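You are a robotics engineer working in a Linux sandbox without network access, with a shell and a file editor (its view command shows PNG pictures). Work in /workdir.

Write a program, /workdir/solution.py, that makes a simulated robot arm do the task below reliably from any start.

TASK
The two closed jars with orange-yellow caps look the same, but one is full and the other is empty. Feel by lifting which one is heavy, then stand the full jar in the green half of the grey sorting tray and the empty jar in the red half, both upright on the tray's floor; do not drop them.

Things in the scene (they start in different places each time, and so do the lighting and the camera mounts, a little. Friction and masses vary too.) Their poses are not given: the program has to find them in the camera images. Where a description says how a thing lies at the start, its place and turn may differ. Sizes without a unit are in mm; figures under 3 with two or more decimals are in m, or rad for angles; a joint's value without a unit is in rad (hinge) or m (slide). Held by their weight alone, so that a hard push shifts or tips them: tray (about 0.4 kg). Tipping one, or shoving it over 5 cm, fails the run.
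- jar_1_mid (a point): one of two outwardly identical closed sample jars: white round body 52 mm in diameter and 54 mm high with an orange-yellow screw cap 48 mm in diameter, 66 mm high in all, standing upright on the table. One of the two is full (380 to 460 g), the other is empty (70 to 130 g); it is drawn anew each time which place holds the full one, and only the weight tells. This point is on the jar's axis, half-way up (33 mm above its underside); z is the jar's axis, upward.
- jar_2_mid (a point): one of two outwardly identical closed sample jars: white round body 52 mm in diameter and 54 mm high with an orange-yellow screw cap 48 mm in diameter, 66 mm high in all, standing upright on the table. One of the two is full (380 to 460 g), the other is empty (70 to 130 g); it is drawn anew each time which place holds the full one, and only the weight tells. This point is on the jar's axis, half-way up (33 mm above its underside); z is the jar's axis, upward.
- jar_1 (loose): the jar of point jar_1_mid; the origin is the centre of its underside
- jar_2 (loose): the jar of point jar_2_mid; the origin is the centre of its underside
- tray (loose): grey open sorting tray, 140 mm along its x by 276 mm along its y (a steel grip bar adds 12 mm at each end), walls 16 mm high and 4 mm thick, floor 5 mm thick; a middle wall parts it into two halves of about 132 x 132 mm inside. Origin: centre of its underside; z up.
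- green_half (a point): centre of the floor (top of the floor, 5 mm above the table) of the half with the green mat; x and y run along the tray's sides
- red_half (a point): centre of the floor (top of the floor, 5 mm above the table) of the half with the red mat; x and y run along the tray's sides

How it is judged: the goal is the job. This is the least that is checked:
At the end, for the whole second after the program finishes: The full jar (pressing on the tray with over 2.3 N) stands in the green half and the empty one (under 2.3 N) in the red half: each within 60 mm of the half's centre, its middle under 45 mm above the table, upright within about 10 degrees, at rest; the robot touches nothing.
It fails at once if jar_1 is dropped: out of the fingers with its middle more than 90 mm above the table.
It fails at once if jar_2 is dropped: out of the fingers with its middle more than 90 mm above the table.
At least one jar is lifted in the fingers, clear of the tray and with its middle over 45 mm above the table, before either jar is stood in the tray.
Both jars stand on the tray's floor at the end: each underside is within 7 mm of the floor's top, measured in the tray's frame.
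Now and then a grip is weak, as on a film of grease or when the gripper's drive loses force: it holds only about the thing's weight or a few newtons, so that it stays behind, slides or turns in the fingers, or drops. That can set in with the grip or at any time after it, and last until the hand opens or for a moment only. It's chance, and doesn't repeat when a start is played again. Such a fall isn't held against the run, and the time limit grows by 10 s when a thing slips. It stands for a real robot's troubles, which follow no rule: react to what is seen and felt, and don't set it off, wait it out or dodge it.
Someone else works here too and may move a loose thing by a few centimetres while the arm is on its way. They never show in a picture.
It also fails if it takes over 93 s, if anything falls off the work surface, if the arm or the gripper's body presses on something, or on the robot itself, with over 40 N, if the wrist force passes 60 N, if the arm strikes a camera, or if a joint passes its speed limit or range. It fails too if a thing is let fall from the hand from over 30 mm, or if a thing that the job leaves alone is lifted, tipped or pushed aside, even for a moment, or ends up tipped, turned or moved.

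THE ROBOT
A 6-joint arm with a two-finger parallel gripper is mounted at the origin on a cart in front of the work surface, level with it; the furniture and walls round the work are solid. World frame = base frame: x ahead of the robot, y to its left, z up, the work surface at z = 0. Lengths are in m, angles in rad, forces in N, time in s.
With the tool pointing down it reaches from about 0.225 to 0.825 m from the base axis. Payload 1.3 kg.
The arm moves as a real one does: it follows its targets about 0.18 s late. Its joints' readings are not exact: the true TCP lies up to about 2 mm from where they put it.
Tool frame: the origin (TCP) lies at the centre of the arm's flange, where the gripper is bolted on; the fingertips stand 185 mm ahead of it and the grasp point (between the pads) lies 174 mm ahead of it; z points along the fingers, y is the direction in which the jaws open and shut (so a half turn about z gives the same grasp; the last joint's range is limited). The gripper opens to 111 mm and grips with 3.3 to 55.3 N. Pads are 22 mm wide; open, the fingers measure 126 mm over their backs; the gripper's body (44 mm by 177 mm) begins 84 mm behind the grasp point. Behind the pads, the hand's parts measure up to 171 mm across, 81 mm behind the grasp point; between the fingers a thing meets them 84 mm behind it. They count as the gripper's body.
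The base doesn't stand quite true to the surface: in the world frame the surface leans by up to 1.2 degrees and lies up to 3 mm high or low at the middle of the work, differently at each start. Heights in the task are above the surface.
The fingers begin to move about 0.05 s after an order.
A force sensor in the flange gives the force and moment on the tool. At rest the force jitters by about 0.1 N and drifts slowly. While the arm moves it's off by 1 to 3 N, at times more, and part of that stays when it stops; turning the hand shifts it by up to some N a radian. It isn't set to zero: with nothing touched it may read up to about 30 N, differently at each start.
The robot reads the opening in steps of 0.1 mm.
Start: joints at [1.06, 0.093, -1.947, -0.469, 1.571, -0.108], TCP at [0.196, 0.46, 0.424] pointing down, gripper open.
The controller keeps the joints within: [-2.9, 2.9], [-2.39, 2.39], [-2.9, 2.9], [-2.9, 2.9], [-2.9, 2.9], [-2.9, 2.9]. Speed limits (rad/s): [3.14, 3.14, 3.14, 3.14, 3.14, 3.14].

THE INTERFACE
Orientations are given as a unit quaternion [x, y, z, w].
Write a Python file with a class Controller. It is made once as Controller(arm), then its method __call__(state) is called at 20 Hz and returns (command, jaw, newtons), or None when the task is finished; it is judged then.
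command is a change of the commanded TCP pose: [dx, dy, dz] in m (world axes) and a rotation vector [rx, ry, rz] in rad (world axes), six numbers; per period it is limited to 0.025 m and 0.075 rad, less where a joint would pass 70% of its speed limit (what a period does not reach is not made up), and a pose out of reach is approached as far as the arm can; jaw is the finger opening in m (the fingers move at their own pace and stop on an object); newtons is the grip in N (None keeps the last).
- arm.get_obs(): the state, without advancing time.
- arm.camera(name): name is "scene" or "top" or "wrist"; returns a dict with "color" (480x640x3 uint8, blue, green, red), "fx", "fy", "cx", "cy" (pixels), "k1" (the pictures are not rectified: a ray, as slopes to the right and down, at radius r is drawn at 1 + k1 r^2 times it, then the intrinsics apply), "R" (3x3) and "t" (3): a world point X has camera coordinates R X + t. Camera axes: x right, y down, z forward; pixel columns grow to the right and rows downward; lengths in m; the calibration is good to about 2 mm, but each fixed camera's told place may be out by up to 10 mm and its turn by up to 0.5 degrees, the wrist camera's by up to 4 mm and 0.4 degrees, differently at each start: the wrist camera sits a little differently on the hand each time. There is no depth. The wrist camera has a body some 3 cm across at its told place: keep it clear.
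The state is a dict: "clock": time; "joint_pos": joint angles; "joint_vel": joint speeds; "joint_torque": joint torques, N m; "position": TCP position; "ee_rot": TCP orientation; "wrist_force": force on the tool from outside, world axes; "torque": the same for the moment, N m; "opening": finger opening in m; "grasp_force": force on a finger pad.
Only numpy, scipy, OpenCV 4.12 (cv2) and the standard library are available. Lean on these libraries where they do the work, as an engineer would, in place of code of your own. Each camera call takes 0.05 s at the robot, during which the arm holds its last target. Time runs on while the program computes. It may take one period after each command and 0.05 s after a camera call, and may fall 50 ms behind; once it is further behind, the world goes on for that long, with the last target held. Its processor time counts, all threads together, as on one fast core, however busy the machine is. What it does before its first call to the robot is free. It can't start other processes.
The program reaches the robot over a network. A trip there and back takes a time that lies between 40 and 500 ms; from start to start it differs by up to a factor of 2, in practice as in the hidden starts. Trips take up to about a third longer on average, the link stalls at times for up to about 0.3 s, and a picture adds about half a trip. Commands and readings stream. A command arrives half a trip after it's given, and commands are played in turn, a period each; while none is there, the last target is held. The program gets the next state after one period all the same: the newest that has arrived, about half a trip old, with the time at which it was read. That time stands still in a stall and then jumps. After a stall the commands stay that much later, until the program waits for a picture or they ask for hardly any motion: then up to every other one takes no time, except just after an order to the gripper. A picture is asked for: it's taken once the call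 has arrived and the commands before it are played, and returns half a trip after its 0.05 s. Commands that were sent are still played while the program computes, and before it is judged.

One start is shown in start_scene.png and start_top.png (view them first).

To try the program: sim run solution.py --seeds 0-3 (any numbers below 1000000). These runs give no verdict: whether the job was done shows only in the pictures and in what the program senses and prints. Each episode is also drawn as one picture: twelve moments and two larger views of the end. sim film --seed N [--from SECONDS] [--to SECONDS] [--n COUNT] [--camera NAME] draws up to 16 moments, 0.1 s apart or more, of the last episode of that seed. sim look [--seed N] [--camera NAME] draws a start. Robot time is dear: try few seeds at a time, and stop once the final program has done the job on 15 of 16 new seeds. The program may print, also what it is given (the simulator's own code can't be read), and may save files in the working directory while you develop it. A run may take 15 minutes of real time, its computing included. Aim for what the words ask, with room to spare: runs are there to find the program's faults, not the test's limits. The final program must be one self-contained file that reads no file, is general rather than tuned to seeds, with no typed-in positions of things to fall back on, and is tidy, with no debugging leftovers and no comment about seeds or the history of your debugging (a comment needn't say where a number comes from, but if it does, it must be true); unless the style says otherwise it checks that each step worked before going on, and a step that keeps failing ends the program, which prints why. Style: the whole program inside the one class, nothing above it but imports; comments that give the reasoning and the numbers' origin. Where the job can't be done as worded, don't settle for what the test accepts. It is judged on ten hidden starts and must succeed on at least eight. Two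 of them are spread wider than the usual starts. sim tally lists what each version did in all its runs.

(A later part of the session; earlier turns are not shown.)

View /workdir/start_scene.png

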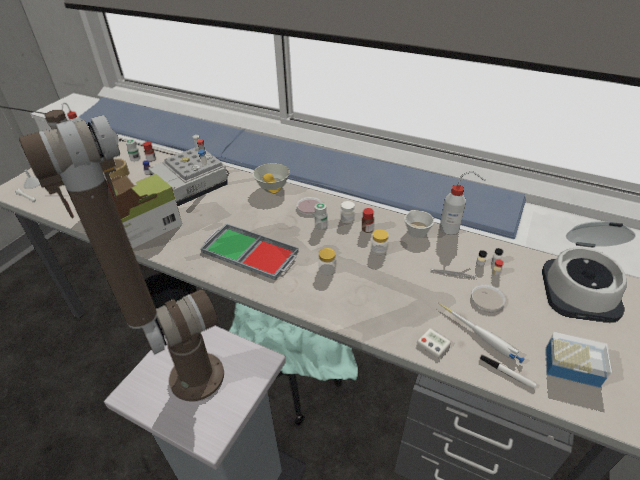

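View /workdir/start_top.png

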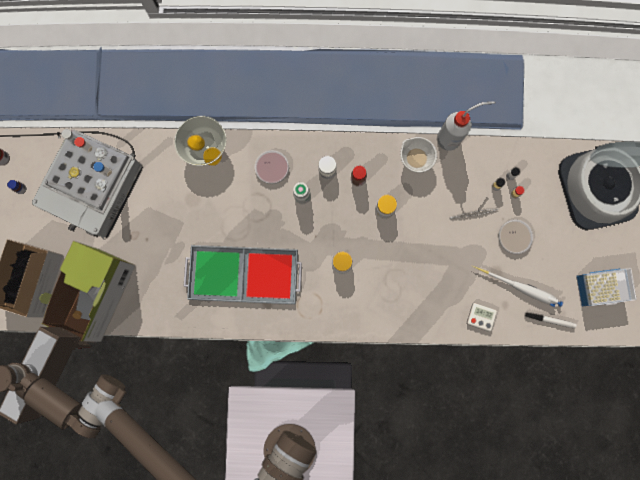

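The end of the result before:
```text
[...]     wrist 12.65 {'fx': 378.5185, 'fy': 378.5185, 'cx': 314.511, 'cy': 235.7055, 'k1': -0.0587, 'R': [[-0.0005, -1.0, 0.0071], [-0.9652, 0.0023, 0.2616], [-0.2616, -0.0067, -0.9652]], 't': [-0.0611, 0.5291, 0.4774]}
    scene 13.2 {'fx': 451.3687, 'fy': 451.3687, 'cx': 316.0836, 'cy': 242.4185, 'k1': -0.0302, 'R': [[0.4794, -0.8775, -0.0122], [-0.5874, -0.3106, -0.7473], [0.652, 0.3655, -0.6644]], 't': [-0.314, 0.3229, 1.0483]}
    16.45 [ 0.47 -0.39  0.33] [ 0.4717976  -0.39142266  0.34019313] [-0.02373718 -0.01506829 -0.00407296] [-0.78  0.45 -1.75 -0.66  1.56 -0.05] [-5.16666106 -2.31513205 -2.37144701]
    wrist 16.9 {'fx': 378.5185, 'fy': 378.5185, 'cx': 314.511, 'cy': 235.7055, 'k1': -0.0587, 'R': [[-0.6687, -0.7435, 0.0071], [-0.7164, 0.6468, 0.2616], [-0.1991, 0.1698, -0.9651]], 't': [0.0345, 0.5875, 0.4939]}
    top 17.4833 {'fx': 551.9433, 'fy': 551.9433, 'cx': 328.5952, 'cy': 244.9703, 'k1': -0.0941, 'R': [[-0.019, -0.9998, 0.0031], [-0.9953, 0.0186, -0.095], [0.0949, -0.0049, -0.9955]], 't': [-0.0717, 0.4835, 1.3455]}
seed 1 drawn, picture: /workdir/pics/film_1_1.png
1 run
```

```bash
cd /workdir; python3 -c "
import cv2,numpy as np,pickle
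from scipy.spatial.transform import Rotation as Ro
np.set_printoptions(precision=4,suppress=True,linewidth=170)
log,pics=pickle.load(open('d/probe.pkl','rb'))
ims=[c['color'] for n,c,s in pics[3:]]
cv2.imwrite('m.png',np.vstack([np.hstack(ims[i*3:i*3+3]) for i in range(2)]+[np.hstack(ims[6:8]+[pics[1][1]['color']])]))
for n,c,s in pics:
  if n=='wrist':
    R=Ro.from_quat(s['ee_rot']).as_matrix();C=-c['R'].T@c['t'];print(R.T@(C-s['position']),(R.T@c['R'].T).ravel())
  else: print(n,-c['R'].T@c['t'])
for s,p in log[:140]: print(round(s['clock'],3),p,s['position'],s['wrist_force'],s['joint_torque'][1:3])
"
```

View /workdir/m.png

View /workdir/pics/film_1_1.png

```text
top [ 0.3522 -0.0742  1.3855]
scene [-0.3432 -0.5584  0.934 ]
[ 0.0831 -0.0124  0.0204] [-0.0005 -0.9572 -0.2894  1.     -0.0003 -0.0007  0.0006 -0.2894  0.9572]
[ 0.0832 -0.0124  0.0196] [-0.0005 -0.9577 -0.2876  1.     -0.0003 -0.0007  0.0006 -0.2876  0.9577]
top [ 0.3522 -0.0742  1.3855]
[ 0.0832 -0.0124  0.0196] [-0.0005 -0.9577 -0.2876  1.     -0.0003 -0.0006  0.0004 -0.2876  0.9577]
top [ 0.3522 -0.0742  1.3855]
[ 0.0832 -0.0124  0.0196] [-0.0005 -0.9577 -0.2876  1.     -0.0004 -0.0006  0.0005 -0.2876  0.9577]
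scene [-0.3432 -0.5584  0.934 ]
[ 0.0832 -0.0124  0.0196] [-0.0005 -0.9577 -0.2876  1.     -0.0003 -0.0005  0.0004 -0.2876  0.9577]
top [ 0.3522 -0.0742  1.3855]
0.0 None [0.1942 0.4614 0.4134] [ 0.5137 -4.5217 -1.8895] [-10.5535   8.1533]
1.25 [0.1946 0.461  0.4134] [0.1941 0.4614 0.4126] [ 0.6522 -4.3014 -2.732 ] [-10.607   8.066]
1.3 [0.1959 0.4595 0.4134] [0.1941 0.4615 0.4132] [ 0.3209 -4.0551 -1.119 ] [-10.5859   8.1117]
1.433 [0.1978 0.4573 0.4135] [0.1941 0.4615 0.413 ] [ 1.3526 -3.4306 -2.7435] [-10.5849   8.1618]
1.467 [0.2005 0.4541 0.4136] [0.1941 0.4615 0.4133] [ 0.5679 -3.6699 -1.9091] [-10.6031   8.1125]
1.517 [0.2039 0.4502 0.4137] [0.1941 0.4615 0.4128] [ 0.2601 -4.4009 -2.4302] [-10.5662   8.0793]
1.583 [0.2079 0.4456 0.4138] [0.1941 0.4615 0.4131] [ 0.4183 -3.7349 -2.5453] [-10.5911   8.1716]
1.633 [0.2125 0.4402 0.4139] [0.1941 0.4615 0.4132] [ 0.5476 -3.4508 -2.2921] [-10.7007   8.1267]
1.65 [0.2177 0.4343 0.4141] [0.1941 0.4615 0.413 ] [ 0.3646 -3.5646 -2.4316] [-10.8041   8.0144]
1.683 [0.2234 0.4277 0.4142] [0.1941 0.4614 0.4127] [ 0.4854 -4.4127 -3.0231] [-11.2988   8.0497]
1.733 [0.2295 0.4206 0.4144] [0.1941 0.4615 0.4131] [ 0.5949 -3.6807 -2.2058] [-14.842    8.5172]
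1.842 [0.236  0.413  0.4146] [0.1957 0.4603 0.4143] [ 0.0782 -3.6329 -2.1462] [-17.9085   7.314 ]
1.892 [0.243  0.405  0.4148] [0.1977 0.4586 0.4172] [ 0.0329 -4.0232 -1.5182] [-16.579    5.4556]
1.942 [0.2503 0.3965 0.415 ] [0.2003 0.456  0.4199] [ 1.606  -2.4611 -2.1634] [-15.9564   5.3451]
1.983 [0.2578 0.3878 0.4153] [0.2028 0.453  0.421 ] [-0.225  -3.9339 -1.7239] [-16.0045   5.6559]
2.017 [0.2657 0.3787 0.4155] [0.2051 0.4502 0.4215] [-0.3586 -3.6166 -3.0143] [-16.3201   5.9217]
2.067 [0.2737 0.3694 0.4157] [0.2091 0.4455 0.4222] [-0.4891 -3.857  -2.8036] [-16.297   5.9  ]
2.142 [0.2819 0.3599 0.416 ] [0.2162 0.4372 0.4232] [-0.0674 -1.9434 -2.874 ] [-15.8011   5.9396]
2.192 [0.2902 0.3503 0.4162] [0.2216 0.431  0.4237] [ 1.3914 -2.3343 -3.1463] [-15.6448   5.8779]
2.233 [0.2986 0.3405 0.4165] [0.2264 0.4255 0.424 ] [ 2.0783 -3.7126 -3.1005] [-15.5379   5.9461]
2.283 [0.3071 0.3307 0.4167] [0.2325 0.4184 0.4243] [ 0.9553 -3.4695 -1.336 ] [-15.4225   5.9579]
2.333 [0.3156 0.3209 0.4169] [0.2391 0.4109 0.4245] [ 0.1343 -4.2898 -1.9019] [-15.2438   5.963 ]
2.383 [0.324  0.3112 0.4172] [0.246  0.403  0.4248] [ 0.0859 -3.3884 -1.9189] [-15.0813   5.9558]
2.425 [0.3323 0.3015 0.4174] [0.252  0.3961 0.425 ] [-0.4338 -4.9793 -2.4258] [-14.8765   6.0183]
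2.458 [0.3405 0.292  0.4177] [0.257  0.3904 0.4252] [-0.7306 -4.5824 -2.7128] [-14.7508   5.9547]
2.508 [0.3486 0.2827 0.4179] [0.2646 0.3816 0.4255] [-0.8428 -2.7261 -1.7202] [-14.5149   5.9682]
2.567 [0.3564 0.2737 0.4181] [0.2738 0.371  0.4258] [-0.2741 -3.9299 -3.7884] [-14.4119   5.9863]
2.617 [0.364  0.2649 0.4184] [0.2819 0.3617 0.426 ] [ 0.7333 -3.9117 -0.4037] [-14.2419   5.9899]
2.65 [0.3712 0.2565 0.4186] [0.2873 0.3553 0.4262] [-0.0439 -3.9573 -1.1988] [-14.1561   6.0115]
2.692 [0.3782 0.2484 0.4188] [0.2942 0.3474 0.4264] [-0.5027 -4.9948 -1.4199] [-14.0037   5.9769]
2.742 [0.3847 0.2409 0.419 ] [0.3026 0.3377 0.4267] [-1.1695 -5.4883 -0.2671] [-13.9219   5.9768]
2.842 [0.3909 0.2338 0.4191] [0.3193 0.3184 0.4272] [-0.1787 -5.1251 -2.1545] [-13.7671   5.9878]
2.883 [0.3965 0.2272 0.4193] [0.3262 0.3103 0.4274] [-2.0269 -3.9639 -2.0268] [-13.6911   6.0194]
2.933 [0.4017 0.2212 0.4195] [0.3344 0.3008 0.4277] [-2.0497 -4.5715 -0.856 ] [-13.7296   6.0749]
2.975 [0.4063 0.2159 0.4196] [0.3411 0.2929 0.4279] [-2.6779 -4.636  -3.0166] [-13.7076   6.0997]
3.008 [0.4103 0.2112 0.4197] [0.3465 0.2867 0.428 ] [-2.4702 -4.1156 -2.2708] [-12.9323   6.4704]
3.058 [0.4137 0.2073 0.4198] [0.354  0.2774 0.4281] [-1.763  -5.7586 -3.2358] [-10.6905   7.5166]
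3.108 [0.4164 0.2042 0.4199] [0.361  0.2682 0.4282] [-0.3629 -5.7881 -3.0312] [-7.6543  8.882 ]
3.158 [0.4184 0.2019 0.42  ] [0.3675 0.2593 0.4284] [-0.1451 -5.9424 -2.4338] [-4.0747 10.4918]
3.233 [0.4196 0.2005 0.42  ] [0.3765 0.2466 0.4283] [-0.8547 -4.65   -4.0671] [-2.228  12.2101]
3.283 [0.42 0.2  0.42] [0.3826 0.2389 0.4282] [-0.8793 -4.1276 -3.3379] [-2.9791 12.349 ]
3.342 [0.42 0.2  0.42] [0.3893 0.2306 0.4285] [-2.5317 -4.9839 -3.4807] [-2.7775 12.1477]
3.392 [0.42 0.2  0.42] [0.3948 0.224  0.4288] [-1.1112 -5.6883 -2.563 ] [-2.9514 11.9928]
3.442 [0.42 0.2  0.42] [0.3998 0.2179 0.429 ] [-1.6535 -5.6511 -0.7732] [-2.8223 12.2424]
3.492 [0.42 0.2  0.42] [0.4046 0.2123 0.4292] [-1.7473 -5.4892 -4.0907] [-3.0269 12.2394]
3.533 [0.42 0.2  0.42] [0.4086 0.2082 0.4296] [-4.0345 -4.75   -3.0773] [-3.1386 12.1264]
3.533 [0.42 0.2  0.42] [0.4086 0.2082 0.4296] [-4.0345 -4.75   -3.0773] [-3.1386 12.1264]
3.583 [0.42 0.2  0.42] [0.4128 0.2038 0.4299] [-2.1514 -5.3557 -4.0913] [-3.2797 11.9414]
3.633 [0.42 0.2  0.42] [0.4157 0.2013 0.43  ] [-1.5835 -5.2362 -3.3741] [-3.0029 12.1718]
3.65 [0.42 0.2  0.42] [0.4165 0.2008 0.43  ] [-2.0627 -4.9078 -3.2207] [-3.2575 12.0082]
3.7 [0.42 0.2  0.42] [0.4183 0.1996 0.43  ] [-2.1106 -5.0075 -3.5025] [-3.2951 12.166 ]
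3.833 [0.42 0.2  0.42] [0.4208 0.1983 0.43  ] [-2.1625 -4.3925 -3.1034] [-3.366  12.0942]
3.883 [0.42 0.2  0.42] [0.4211 0.1984 0.43  ] [-1.9381 -4.56   -2.5206] [-3.2634 12.1502]
3.933 [0.42 0.2  0.42] [0.4213 0.1985 0.43  ] [-2.3842 -4.391  -2.5098] [-3.3192 12.1436]
3.992 [0.42 0.2  0.42] [0.4214 0.1986 0.43  ] [-2.5784 -4.673  -2.4064] [-3.3125 12.092 ]
4.042 [0.42 0.2  0.42] [0.4215 0.1986 0.43  ] [-2.4422 -4.1859 -2.5321] [-3.2819 12.1471]
4.083 [0.42 0.2  0.42] [0.4216 0.1987 0.4301] [-2.1854 -4.4311 -2.6808] [-3.2958 12.1774]
4.117 [0.42 0.2  0.42] [0.4216 0.1987 0.4301] [-1.8734 -4.4829 -2.5762] [-3.2783 12.1086]
4.167 [0.42 0.2  0.42] [0.4216 0.1988 0.4301] [-2.3618 -4.4589 -2.9079] [-3.2997 12.1545]
4.242 [0.42 0.2  0.42] [0.4216 0.1987 0.4301] [-1.9013 -4.6094 -2.7264] [-3.2781 12.1792]
4.292 [0.42 0.2  0.42] [0.4217 0.1987 0.4301] [-2.1293 -4.4634 -2.7145] [-3.316  12.1546]
4.333 [0.42 0.2  0.42] [0.4217 0.1987 0.4301] [-2.1995 -4.5614 -2.6011] [-3.2191 12.134 ]
4.383 [0.42 0.2  0.42] [0.4217 0.1987 0.4302] [-2.2297 -4.3927 -2.8474] [-3.3102 12.16  ]
4.442 [0.42 0.2  0.42] [0.4217 0.1987 0.4302] [-2.3745 -4.8269 -2.7756] [-3.2468 12.2018]
4.492 [0.42 0.2  0.42] [0.4217 0.1987 0.4302] [-2.3529 -4.5865 -2.9507] [-3.3411 12.132 ]
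4.542 [0.42 0.2  0.42] [0.4217 0.1987 0.4302] [-2.5182 -4.796  -3.06  ] [-3.2734 12.1599]
5.6 [0.4201 0.1994 0.42  ] [0.4217 0.1986 0.4302] [-2.471  -4.6903 -2.5597] [-3.2916 12.1503]
5.625 [0.4206 0.1978 0.42  ] [0.4217 0.1986 0.4302] [-2.2232 -4.7074 -2.5633] [-3.3571 12.1244]
5.675 [0.4213 0.1952 0.42  ] [0.4217 0.1986 0.4302] [-2.1687 -4.5349 -2.4902] [-3.2738 12.1588]
5.725 [0.4222 0.1916 0.42  ] [0.4217 0.1986 0.4302] [-2.3941 -4.767  -2.4186] [-3.2418 12.1435]
5.775 [0.4234 0.1871 0.42  ] [0.4217 0.1986 0.4302] [-2.6407 -4.4997 -2.4683] [-3.3151 12.1632]
5.825 [0.4249 0.1818 0.42  ] [0.4217 0.1986 0.4302] [-2.159  -5.1691 -2.2957] [-3.2799 12.179 ]
5.875 [0.4265 0.1757 0.42  ] [0.4217 0.1986 0.4302] [-2.5111 -4.9889 -2.6034] [-3.3287 12.1711]
5.925 [0.4283 0.1688 0.42  ] [0.4217 0.1986 0.4302] [-2.5214 -4.6572 -2.7673] [-3.4735 12.1005]
5.992 [0.4303 0.1613 0.42  ] [0.4218 0.1985 0.4302] [-3.2468 -4.8999 -2.5289] [-4.3366 11.8094]
6.042 [0.4325 0.1531 0.42  ] [0.4219 0.1983 0.4302] [-2.1759 -5.032  -2.3288] [-5.5353 11.1948]
6.1 [0.4348 0.1444 0.42  ] [0.4221 0.1979 0.4302] [-2.3405 -4.4487 -2.2641] [-7.4768 10.3587]
6.15 [0.4373 0.1352 0.42  ] [0.4228 0.1962 0.4302] [-2.6584 -2.5833 -2.4879] [-9.789   9.3287]
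6.183 [0.4399 0.1255 0.42  ] [0.4242 0.1933 0.4302] [-1.8243 -4.6433 -2.2454] [-11.5096   8.5459]
6.233 [0.4425 0.1155 0.42  ] [0.4262 0.1888 0.4302] [-2.2506 -3.6632 -2.47  ] [-14.332    7.1442]
6.283 [0.4453 0.1051 0.42  ] [0.428  0.1845 0.4302] [-1.9995 -4.1437 -3.0973] [-15.4156   5.8964]
6.333 [0.4482 0.0944 0.42  ] [0.4294 0.1795 0.4306] [-2.7861 -3.6018 -3.2296] [-14.4033   5.9124]
6.383 [0.4511 0.0835 0.42  ] [0.431  0.1728 0.4306] [-2.7184 -4.0597 -2.4774] [-14.4658   5.8929]
6.442 [0.454  0.0724 0.42  ] [0.4329 0.1644 0.4304] [-1.5005 -3.8249 -2.3352] [-14.3349   6.2095]
6.492 [0.457  0.0612 0.42  ] [0.4348 0.157  0.4304] [-1.609  -5.4788 -3.1292] [-14.5607   5.9387]
6.525 [0.46 0.05 0.42] [0.4359 0.1523 0.4304] [-1.514  -5.238  -2.2805] [-14.363    6.0247]
6.575 [0.463  0.0388 0.42  ] [0.4375 0.1453 0.4304] [-3.2686 -4.0168 -1.7872] [-14.2037   6.0497]
6.625 [0.466  0.0276 0.42  ] [0.4395 0.1379 0.4304] [-1.8234 -3.3952 -2.5388] [-14.1291   6.1031]
6.675 [0.4689 0.0165 0.42  ] [0.4418 0.129  0.4305] [-3.211  -5.3663 -2.4923] [-14.0704   6.0508]
6.725 [0.4718 0.0056 0.42  ] [0.4444 0.1197 0.4305] [-2.6383 -6.0265 -1.5638] [-14.1103   6.0407]
6.783 [ 0.4747 -0.0051  0.42  ] [0.4473 0.1082 0.4305] [-3.7228 -3.5391 -3.2142] [-12.5033   6.7034]
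6.833 [ 0.4775 -0.0155  0.42  ] [0.4497 0.0978 0.4305] [-2.8844 -3.7699 -4.85  ] [-10.0993   7.6462]
6.875 [ 0.4801 -0.0255  0.42  ] [0.4515 0.089  0.4305] [-1.5321 -4.6966 -2.2569] [-7.4911  8.8409]
6.925 [ 0.4827 -0.0352  0.42  ] [0.4536 0.0781 0.4305] [-3.8072 -3.6043 -2.6895] [-3.6279 10.4979]
6.992 [ 0.4852 -0.0444  0.42  ] [0.4562 0.0635 0.4304] [-2.7716 -4.6575 -2.562 ] [-2.4175 12.0615]
7.042 [ 0.4875 -0.0531  0.42  ] [0.4587 0.0525 0.4299] [-1.8803 -3.6937 -3.0261] [-3.1644 12.4814]
7.083 [ 0.4897 -0.0613  0.42  ] [0.461  0.0433 0.4298] [-2.9948 -4.1031 -1.7663] [-3.0745 12.4143]
7.133 [ 0.4917 -0.0688  0.42  ] [0.4639 0.0323 0.43  ] [-3.626  -2.5661 -1.0812] [-3.0489 12.111 ]
7.2 [ 0.4935 -0.0757  0.42  ] [0.4677 0.0177 0.4301] [-4.154  -3.9435 -3.1547] [-3.2614 12.1446]
7.25 [ 0.4951 -0.0818  0.42  ] [0.4706 0.0069 0.4302] [-3.2828 -4.8271 -3.0115] [-3.3512 12.225 ]
7.292 [ 0.4966 -0.0871  0.42  ] [ 0.4729 -0.0019  0.4302] [-2.809  -6.3524 -2.8404] [-3.4185 12.1188]
7.342 [ 0.4978 -0.0916  0.42  ] [ 0.4757 -0.0123  0.4303] [-4.1181 -4.8024 -2.2867] [-3.5541 12.1969]
7.392 [ 0.4987 -0.0952  0.42  ] [ 0.4784 -0.0223  0.4304] [-3.7331 -5.4269 -2.8358] [-3.684  12.1276]
7.425 [ 0.4994 -0.0978  0.42  ] [ 0.4801 -0.0288  0.4304] [-3.3162 -4.6321 -2.415 ] [-3.6634 12.1807]
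7.475 [ 0.4999 -0.0994  0.42  ] [ 0.4826 -0.0383  0.4305] [-2.7814 -4.4847 -0.5706] [-3.8507 12.1798]
7.542 [ 0.5  -0.1   0.42] [ 0.4857 -0.0505  0.4307] [-4.2383 -4.4057 -2.1119] [-4.0077 12.1307]
7.592 [ 0.5  -0.1   0.42] [ 0.4878 -0.0593  0.4308] [-3.5402 -4.5055 -3.0902] [-4.0866 12.1794]
7.617 [ 0.5  -0.1   0.42] [ 0.4888 -0.0636  0.4309] [-4.3072 -4.5917 -3.435 ] [-4.0351 12.2575]
7.65 [ 0.5  -0.1   0.42] [ 0.4902 -0.0692  0.4309] [-3.965  -5.5127 -2.2352] [-4.1617 12.1217]
7.7 [ 0.5  -0.1   0.42] [ 0.4921 -0.0774  0.4309] [-3.4574 -5.219  -1.8124] [-4.334  12.1416]
7.783 [ 0.5  -0.1   0.42] [ 0.4951 -0.088   0.4307] [-3.8277 -5.7028 -1.864 ] [-4.573  12.2156]
7.833 [ 0.5  -0.1   0.42] [ 0.497  -0.0915  0.4306] [-4.1308 -3.5495 -1.8648] [-4.8266 12.1038]
7.883 [ 0.5  -0.1   0.42] [ 0.4984 -0.0948  0.4305] [-3.1359 -4.1415 -2.7814] [-4.8641 12.0242]
7.933 [ 0.5  -0.1   0.42] [ 0.4994 -0.0977  0.4303] [-3.1068 -5.0312 -1.6626] [-4.9643 12.0771]
7.975 [ 0.5  -0.1   0.42] [ 0.5    -0.0995  0.4303] [-2.8964 -4.9557 -2.0025] [-4.8613 12.1192]
8.025 [ 0.5  -0.1   0.42] [ 0.5006 -0.1003  0.4302] [-3.3982 -3.6814 -2.3423] [-5.0207 12.115 ]
8.075 [ 0.5  -0.1   0.42] [ 0.501  -0.1007  0.4302] [-3.7598 -3.5299 -1.9537] [-4.7624 12.1687]
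8.125 [ 0.5  -0.1   0.42] [ 0.5013 -0.101   0.4302] [-2.9711 -4.1493 -2.1403] [-4.8644 12.1965]
8.192 [ 0.5  -0.1   0.42] [ 0.5015 -0.1011  0.4302] [-3.383  -3.5875 -2.2861] [-4.8886 12.1591]
8.242 [ 0.5  -0.1   0.42] [ 0.5016 -0.1011  0.4302] [-3.6636 -3.8689 -2.2625] [-4.8239 12.1888]
8.283 [ 0.5  -0.1   0.42] [ 0.5017 -0.1011  0.4302] [-3.7288 -3.8977 -2.1945] [-4.7892 12.225 ]
8.325 [ 0.5  -0.1   0.42] [ 0.5017 -0.1011  0.4302] [-3.4853 -3.9804 -2.0867] [-4.7653 12.2082]
8.375 [ 0.5  -0.1   0.42] [ 0.5018 -0.1011  0.4302] [-3.7994 -4.2139 -1.9561] [-4.7343 12.2123]
8.45 [ 0.5  -0.1   0.42] [ 0.5018 -0.1011  0.4302] [-3.4298 -3.9927 -2.4654] [-4.7296 12.2192]
8.5 [ 0.5  -0.1   0.42] [ 0.5018 -0.1011  0.4302] [-3.2123 -4.0966 -2.0482] [-4.8077 12.1742]
8.533 [ 0.5  -0.1   0.42] [ 0.5018 -0.1011  0.4302] [-3.7269 -4.2467 -2.0066] [-4.7851 12.1953]
8.583 [ 0.5  -0.1   0.42] [ 0.5018 -0.1011  0.4302] [-3.7659 -4.0949 -2.2334] [-4.6763 12.1672]
8.642 [ 0.5  -0.1   0.42] [ 0.5018 -0.1011  0.4302] [-3.8611 -4.1941 -2.0517] [-4.7386 12.1592]
8.692 [ 0.5  -0.1   0.42] [ 0.5018 -0.1012  0.4302] [-3.8392 -4.1786 -2.2774] [-4.728  12.1662]
8.733 [ 0.5  -0.1   0.42] [ 0.5018 -0.1014  0.4302] [-3.3299 -4.1951 -2.5639] [-4.7058 12.2119]
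8.783 [ 0.5  -0.1   0.42] [ 0.5018 -0.1015  0.4302] [-3.6477 -3.8058 -2.4587] [-4.7535 12.2534]
9.883 [ 0.5004 -0.0998  0.4193] [ 0.5017 -0.1017  0.4302] [-3.5966 -4.0177 -2.023 ] [-4.6415 12.2497]
9.933 [ 0.5014 -0.0992  0.4175] [ 0.5017 -0.1017  0.4302] [-3.3698 -3.6843 -2.0336] [-4.705  12.2327]
9.967 [ 0.503  -0.0982  0.4145] [ 0.5017 -0.1017  0.4302] [-3.7352 -4.0976 -2.1343] [-4.6181 12.2172]
10.017 [ 0.5052 -0.0969  0.4106] [ 0.5017 -0.1017  0.4302] [-3.7144 -3.8218 -2.3208] [-4.6707 12.2323]
10.067 [ 0.5078 -0.0953  0.4059] [ 0.5017 -0.1017  0.4302] [-3.6648 -3.8328 -2.3263] [-4.6424 12.3312]
10.117 [ 0.5108 -0.0935  0.4006] [ 0.5017 -0.1017  0.4302] [-3.711  -4.1233 -2.4368] [-4.6121 12.2184]
10.192 [ 0.5141 -0.0915  0.3946] [ 0.5017 -0.1017  0.4302] [-3.5774 -3.8244 -2.2457] [-4.3593 12.2232]
10.242 [ 0.5176 -0.0894  0.3883] [ 0.5017 -0.1017  0.4302] [-3.7546 -4.0055 -1.7302] [-4.3211 12.078 ]
10.267 [ 0.5213 -0.0872  0.3817] [ 0.5019 -0.1017  0.4301] [-3.2705 -4.3106 -1.6693] [-4.2715 11.8793]
```

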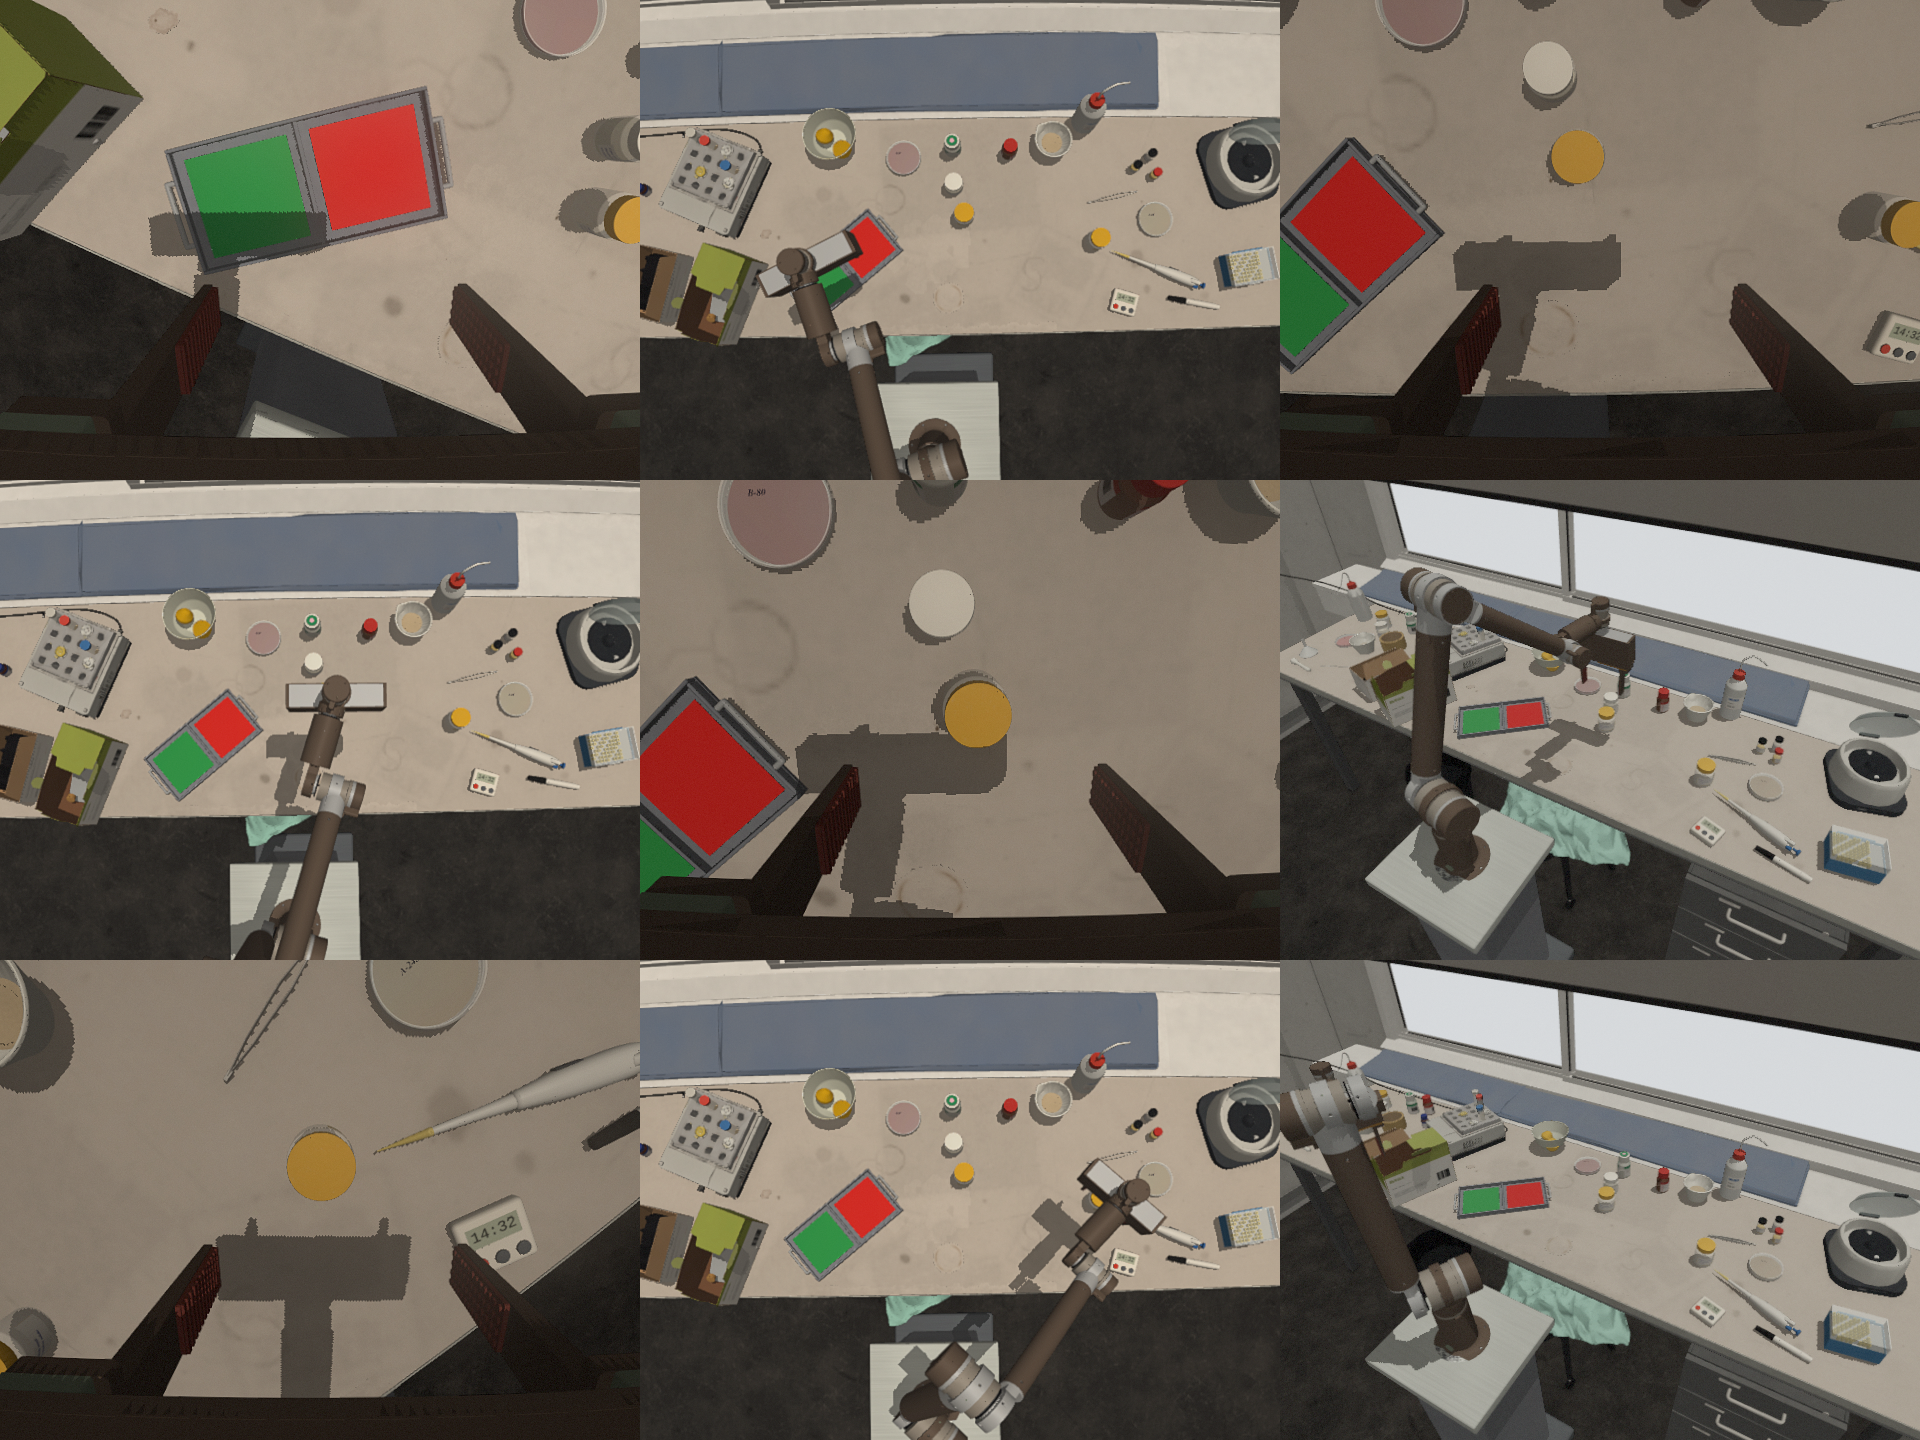

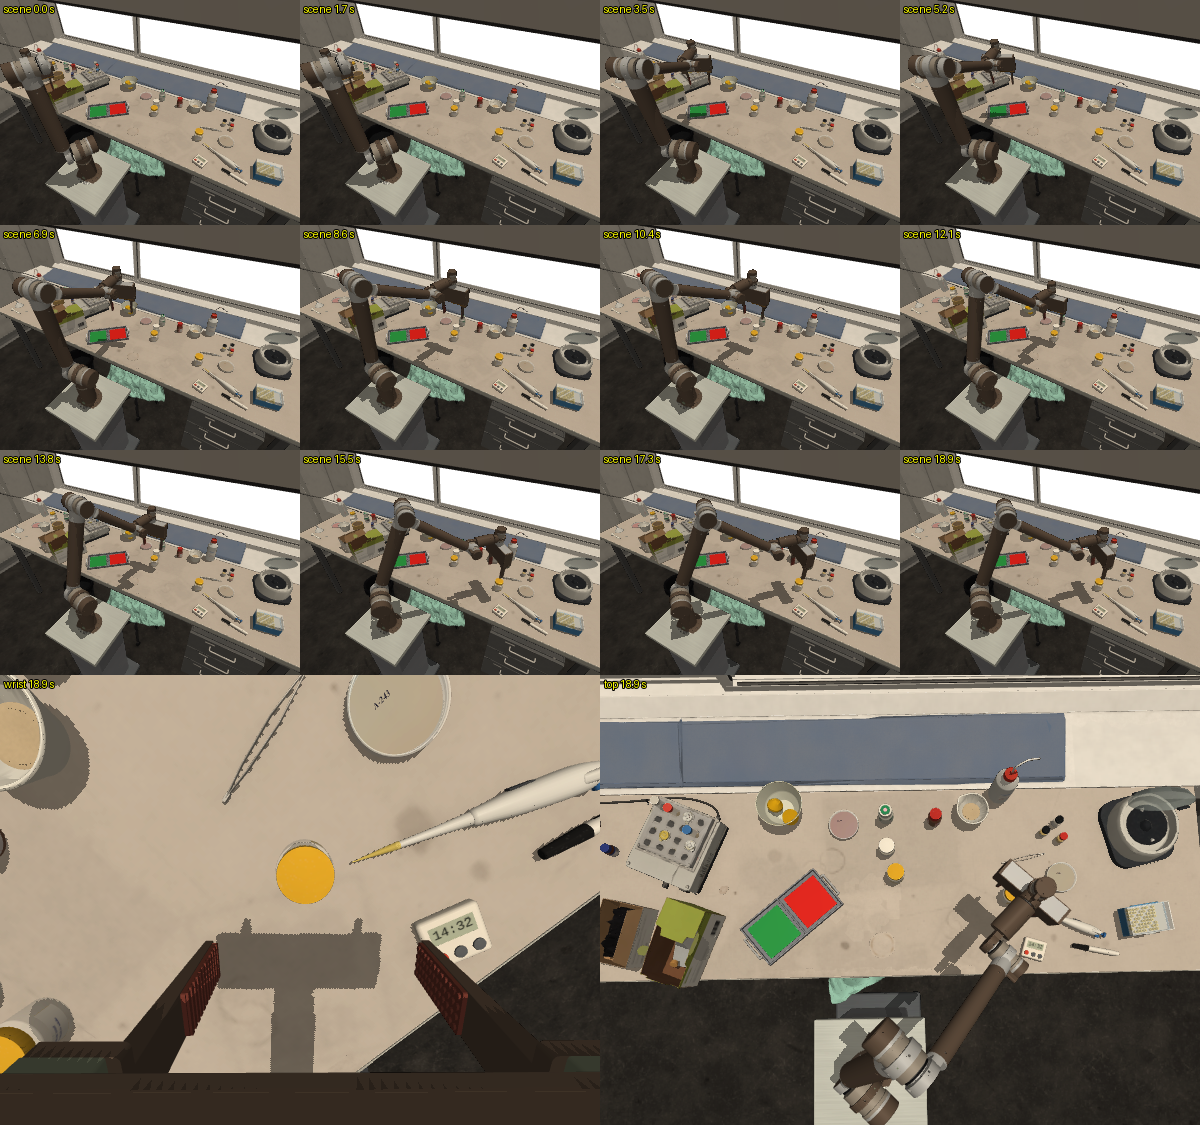

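```bash
cd /workdir; for s in 9 10 11 12 13 14 15 16; do sim look --seed $s --camera top >/dev/null; done; cat > seg.py <<'E'
import cv2,numpy as np
ims=[cv2.imread('start_top.png')]+[cv2.imread(f'pics/look_{i}.png') for i in list(range(1,9))+list(range(10,17))]
out=[];raw=[]
for im in ims:
    l=np.log(cv2.GaussianBlur(im,(0,0),.8).astype(np.float32)+4)
    ref=np.median(l[170:320,150:480].reshape(-1,3),0)
    d=l-ref; br=d.mean(2); rb=d[...,2]-d[...,0]; g=d[...,1]-(d[...,0]+d[...,2])/2
    v=np.dstack([128+br*300,128+rb*600,128+g*900]).clip(0,255).astype(np.uint8)
    out.append(v[100:350,80:560]);raw.append(im[100:350,80:560])
cv2.imwrite('m.png',np.vstack([np.hstack(out[i*4:i*4+4]) for i in range(4)]))
cv2.imwrite('m2.png',np.vstack([np.hstack(raw[i*4:i*4+4]) for i in range(4)]))
E
python3 seg.py
cat > geo.py <<'E'
import cv2,numpy as np,pickle
np.set_printoptions(precision=4,suppress=True,linewidth=170)
log,pics=pickle.load(open('d/probe.pkl','rb'))
def rays(c,uv):
    K=np.array([[c['fx'],0,c['cx']],[0,c['fy'],c['cy']],[0,0,1]])
    n=cv2.undistortPoints(np.array(uv,float).reshape(-1,1,2),K,np.array([c['k1'],0,0,0])).reshape(-1,2)
    return -c['R'].T@c['t'],np.c_[n,np.ones(len(n))]@c['R']
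def tri(*a):
    A=0;b=0
    for i,uv in a:
        o,d=rays(pics[i][1],[uv]);d=d[0]/np.linalg.norm(d);P=np.eye(3)-np.outer(d,d);A=A+P;b=b+P@o
    return np.linalg.solve(A,b)
print('cap',tri((5,(297,157)),(7,(338,235))),tri((0,(324,212)),(1,(326,233))))
print('white',tri((5,(268,67)),(7,(301,123))),tri((0,(313,181)),(1,(330,215))))
print('red',tri((0,(370,145)),(1,(383,211))),'green',tri((0,(312,141)),(1,(345,195))),'wash',tri((0,(458,100)),(1,(458,187))))
print('box',tri((0,(112,255)),(1,(163,189))))
for i in (2,3,5,7):
  c=pics[i][1];h=cv2.cvtColor(c['color'],cv2.COLOR_BGR2HSV)
  for m in (cv2.inRange(h,(50,120,25),(80,255,255)),cv2.inRange(h,(0,180,60),(6,255,255))|cv2.inRange(h,(174,180,60),(180,255,255))):
    cs=cv2.findContours(m,0,1)[0]
    if not cs: continue
    k=max(cs,key=cv2.contourArea)[:,0];o,d=rays(c,k);P=o+d*((.005-o[2])/d[:,2:]);print(i,cv2.minAreaRect((P[:,:2]*1000).astype(np.float32)))
E
python3 geo.py
```

View /workdir/m.png

View /workdir/m2.png

```text
cap [ 0.5651 -0.0769  0.0627] [ 0.5631 -0.0769  0.0581]
white [ 0.6423 -0.0518  0.0594] [ 0.6389 -0.0514  0.0644]
red [ 0.7243 -0.1924  0.072 ] green [ 0.7361 -0.0529  0.0788] wash [ 0.7966 -0.3874  0.1802]
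box [0.4537 0.4303 0.1221]
2 ((400.5677490234375, 276.52789306640625), (111.94701385498047, 110.34529876708984), 40.49601745605469)
2 ((447.8011474609375, 180.49578857421875), (148.15673828125, 72.87035369873047), 84.20987701416016)
3 ((398.497314453125, 278.334228515625), (112.47284698486328, 112.38272094726562), 40.02534484863281)
3 ((486.7525634765625, 174.59474182128906), (111.37357330322266, 111.04429626464844), 40.271427154541016)
5 ((395.36273193359375, 281.9183044433594), (109.31732177734375, 115.56754302978516), 39.95292282104492)
5 ((485.7375183105469, 176.70494079589844), (112.07335662841797, 113.64678192138672), 39.91686248779297)
7 ((392.2648010253906, 232.86199951171875), (57.90314865112305, 92.82575988769531), 74.89595794677734)
7 ((485.2696838378906, 175.86996459960938), (112.62725067138672, 114.46015930175781), 39.78152847290039)
```

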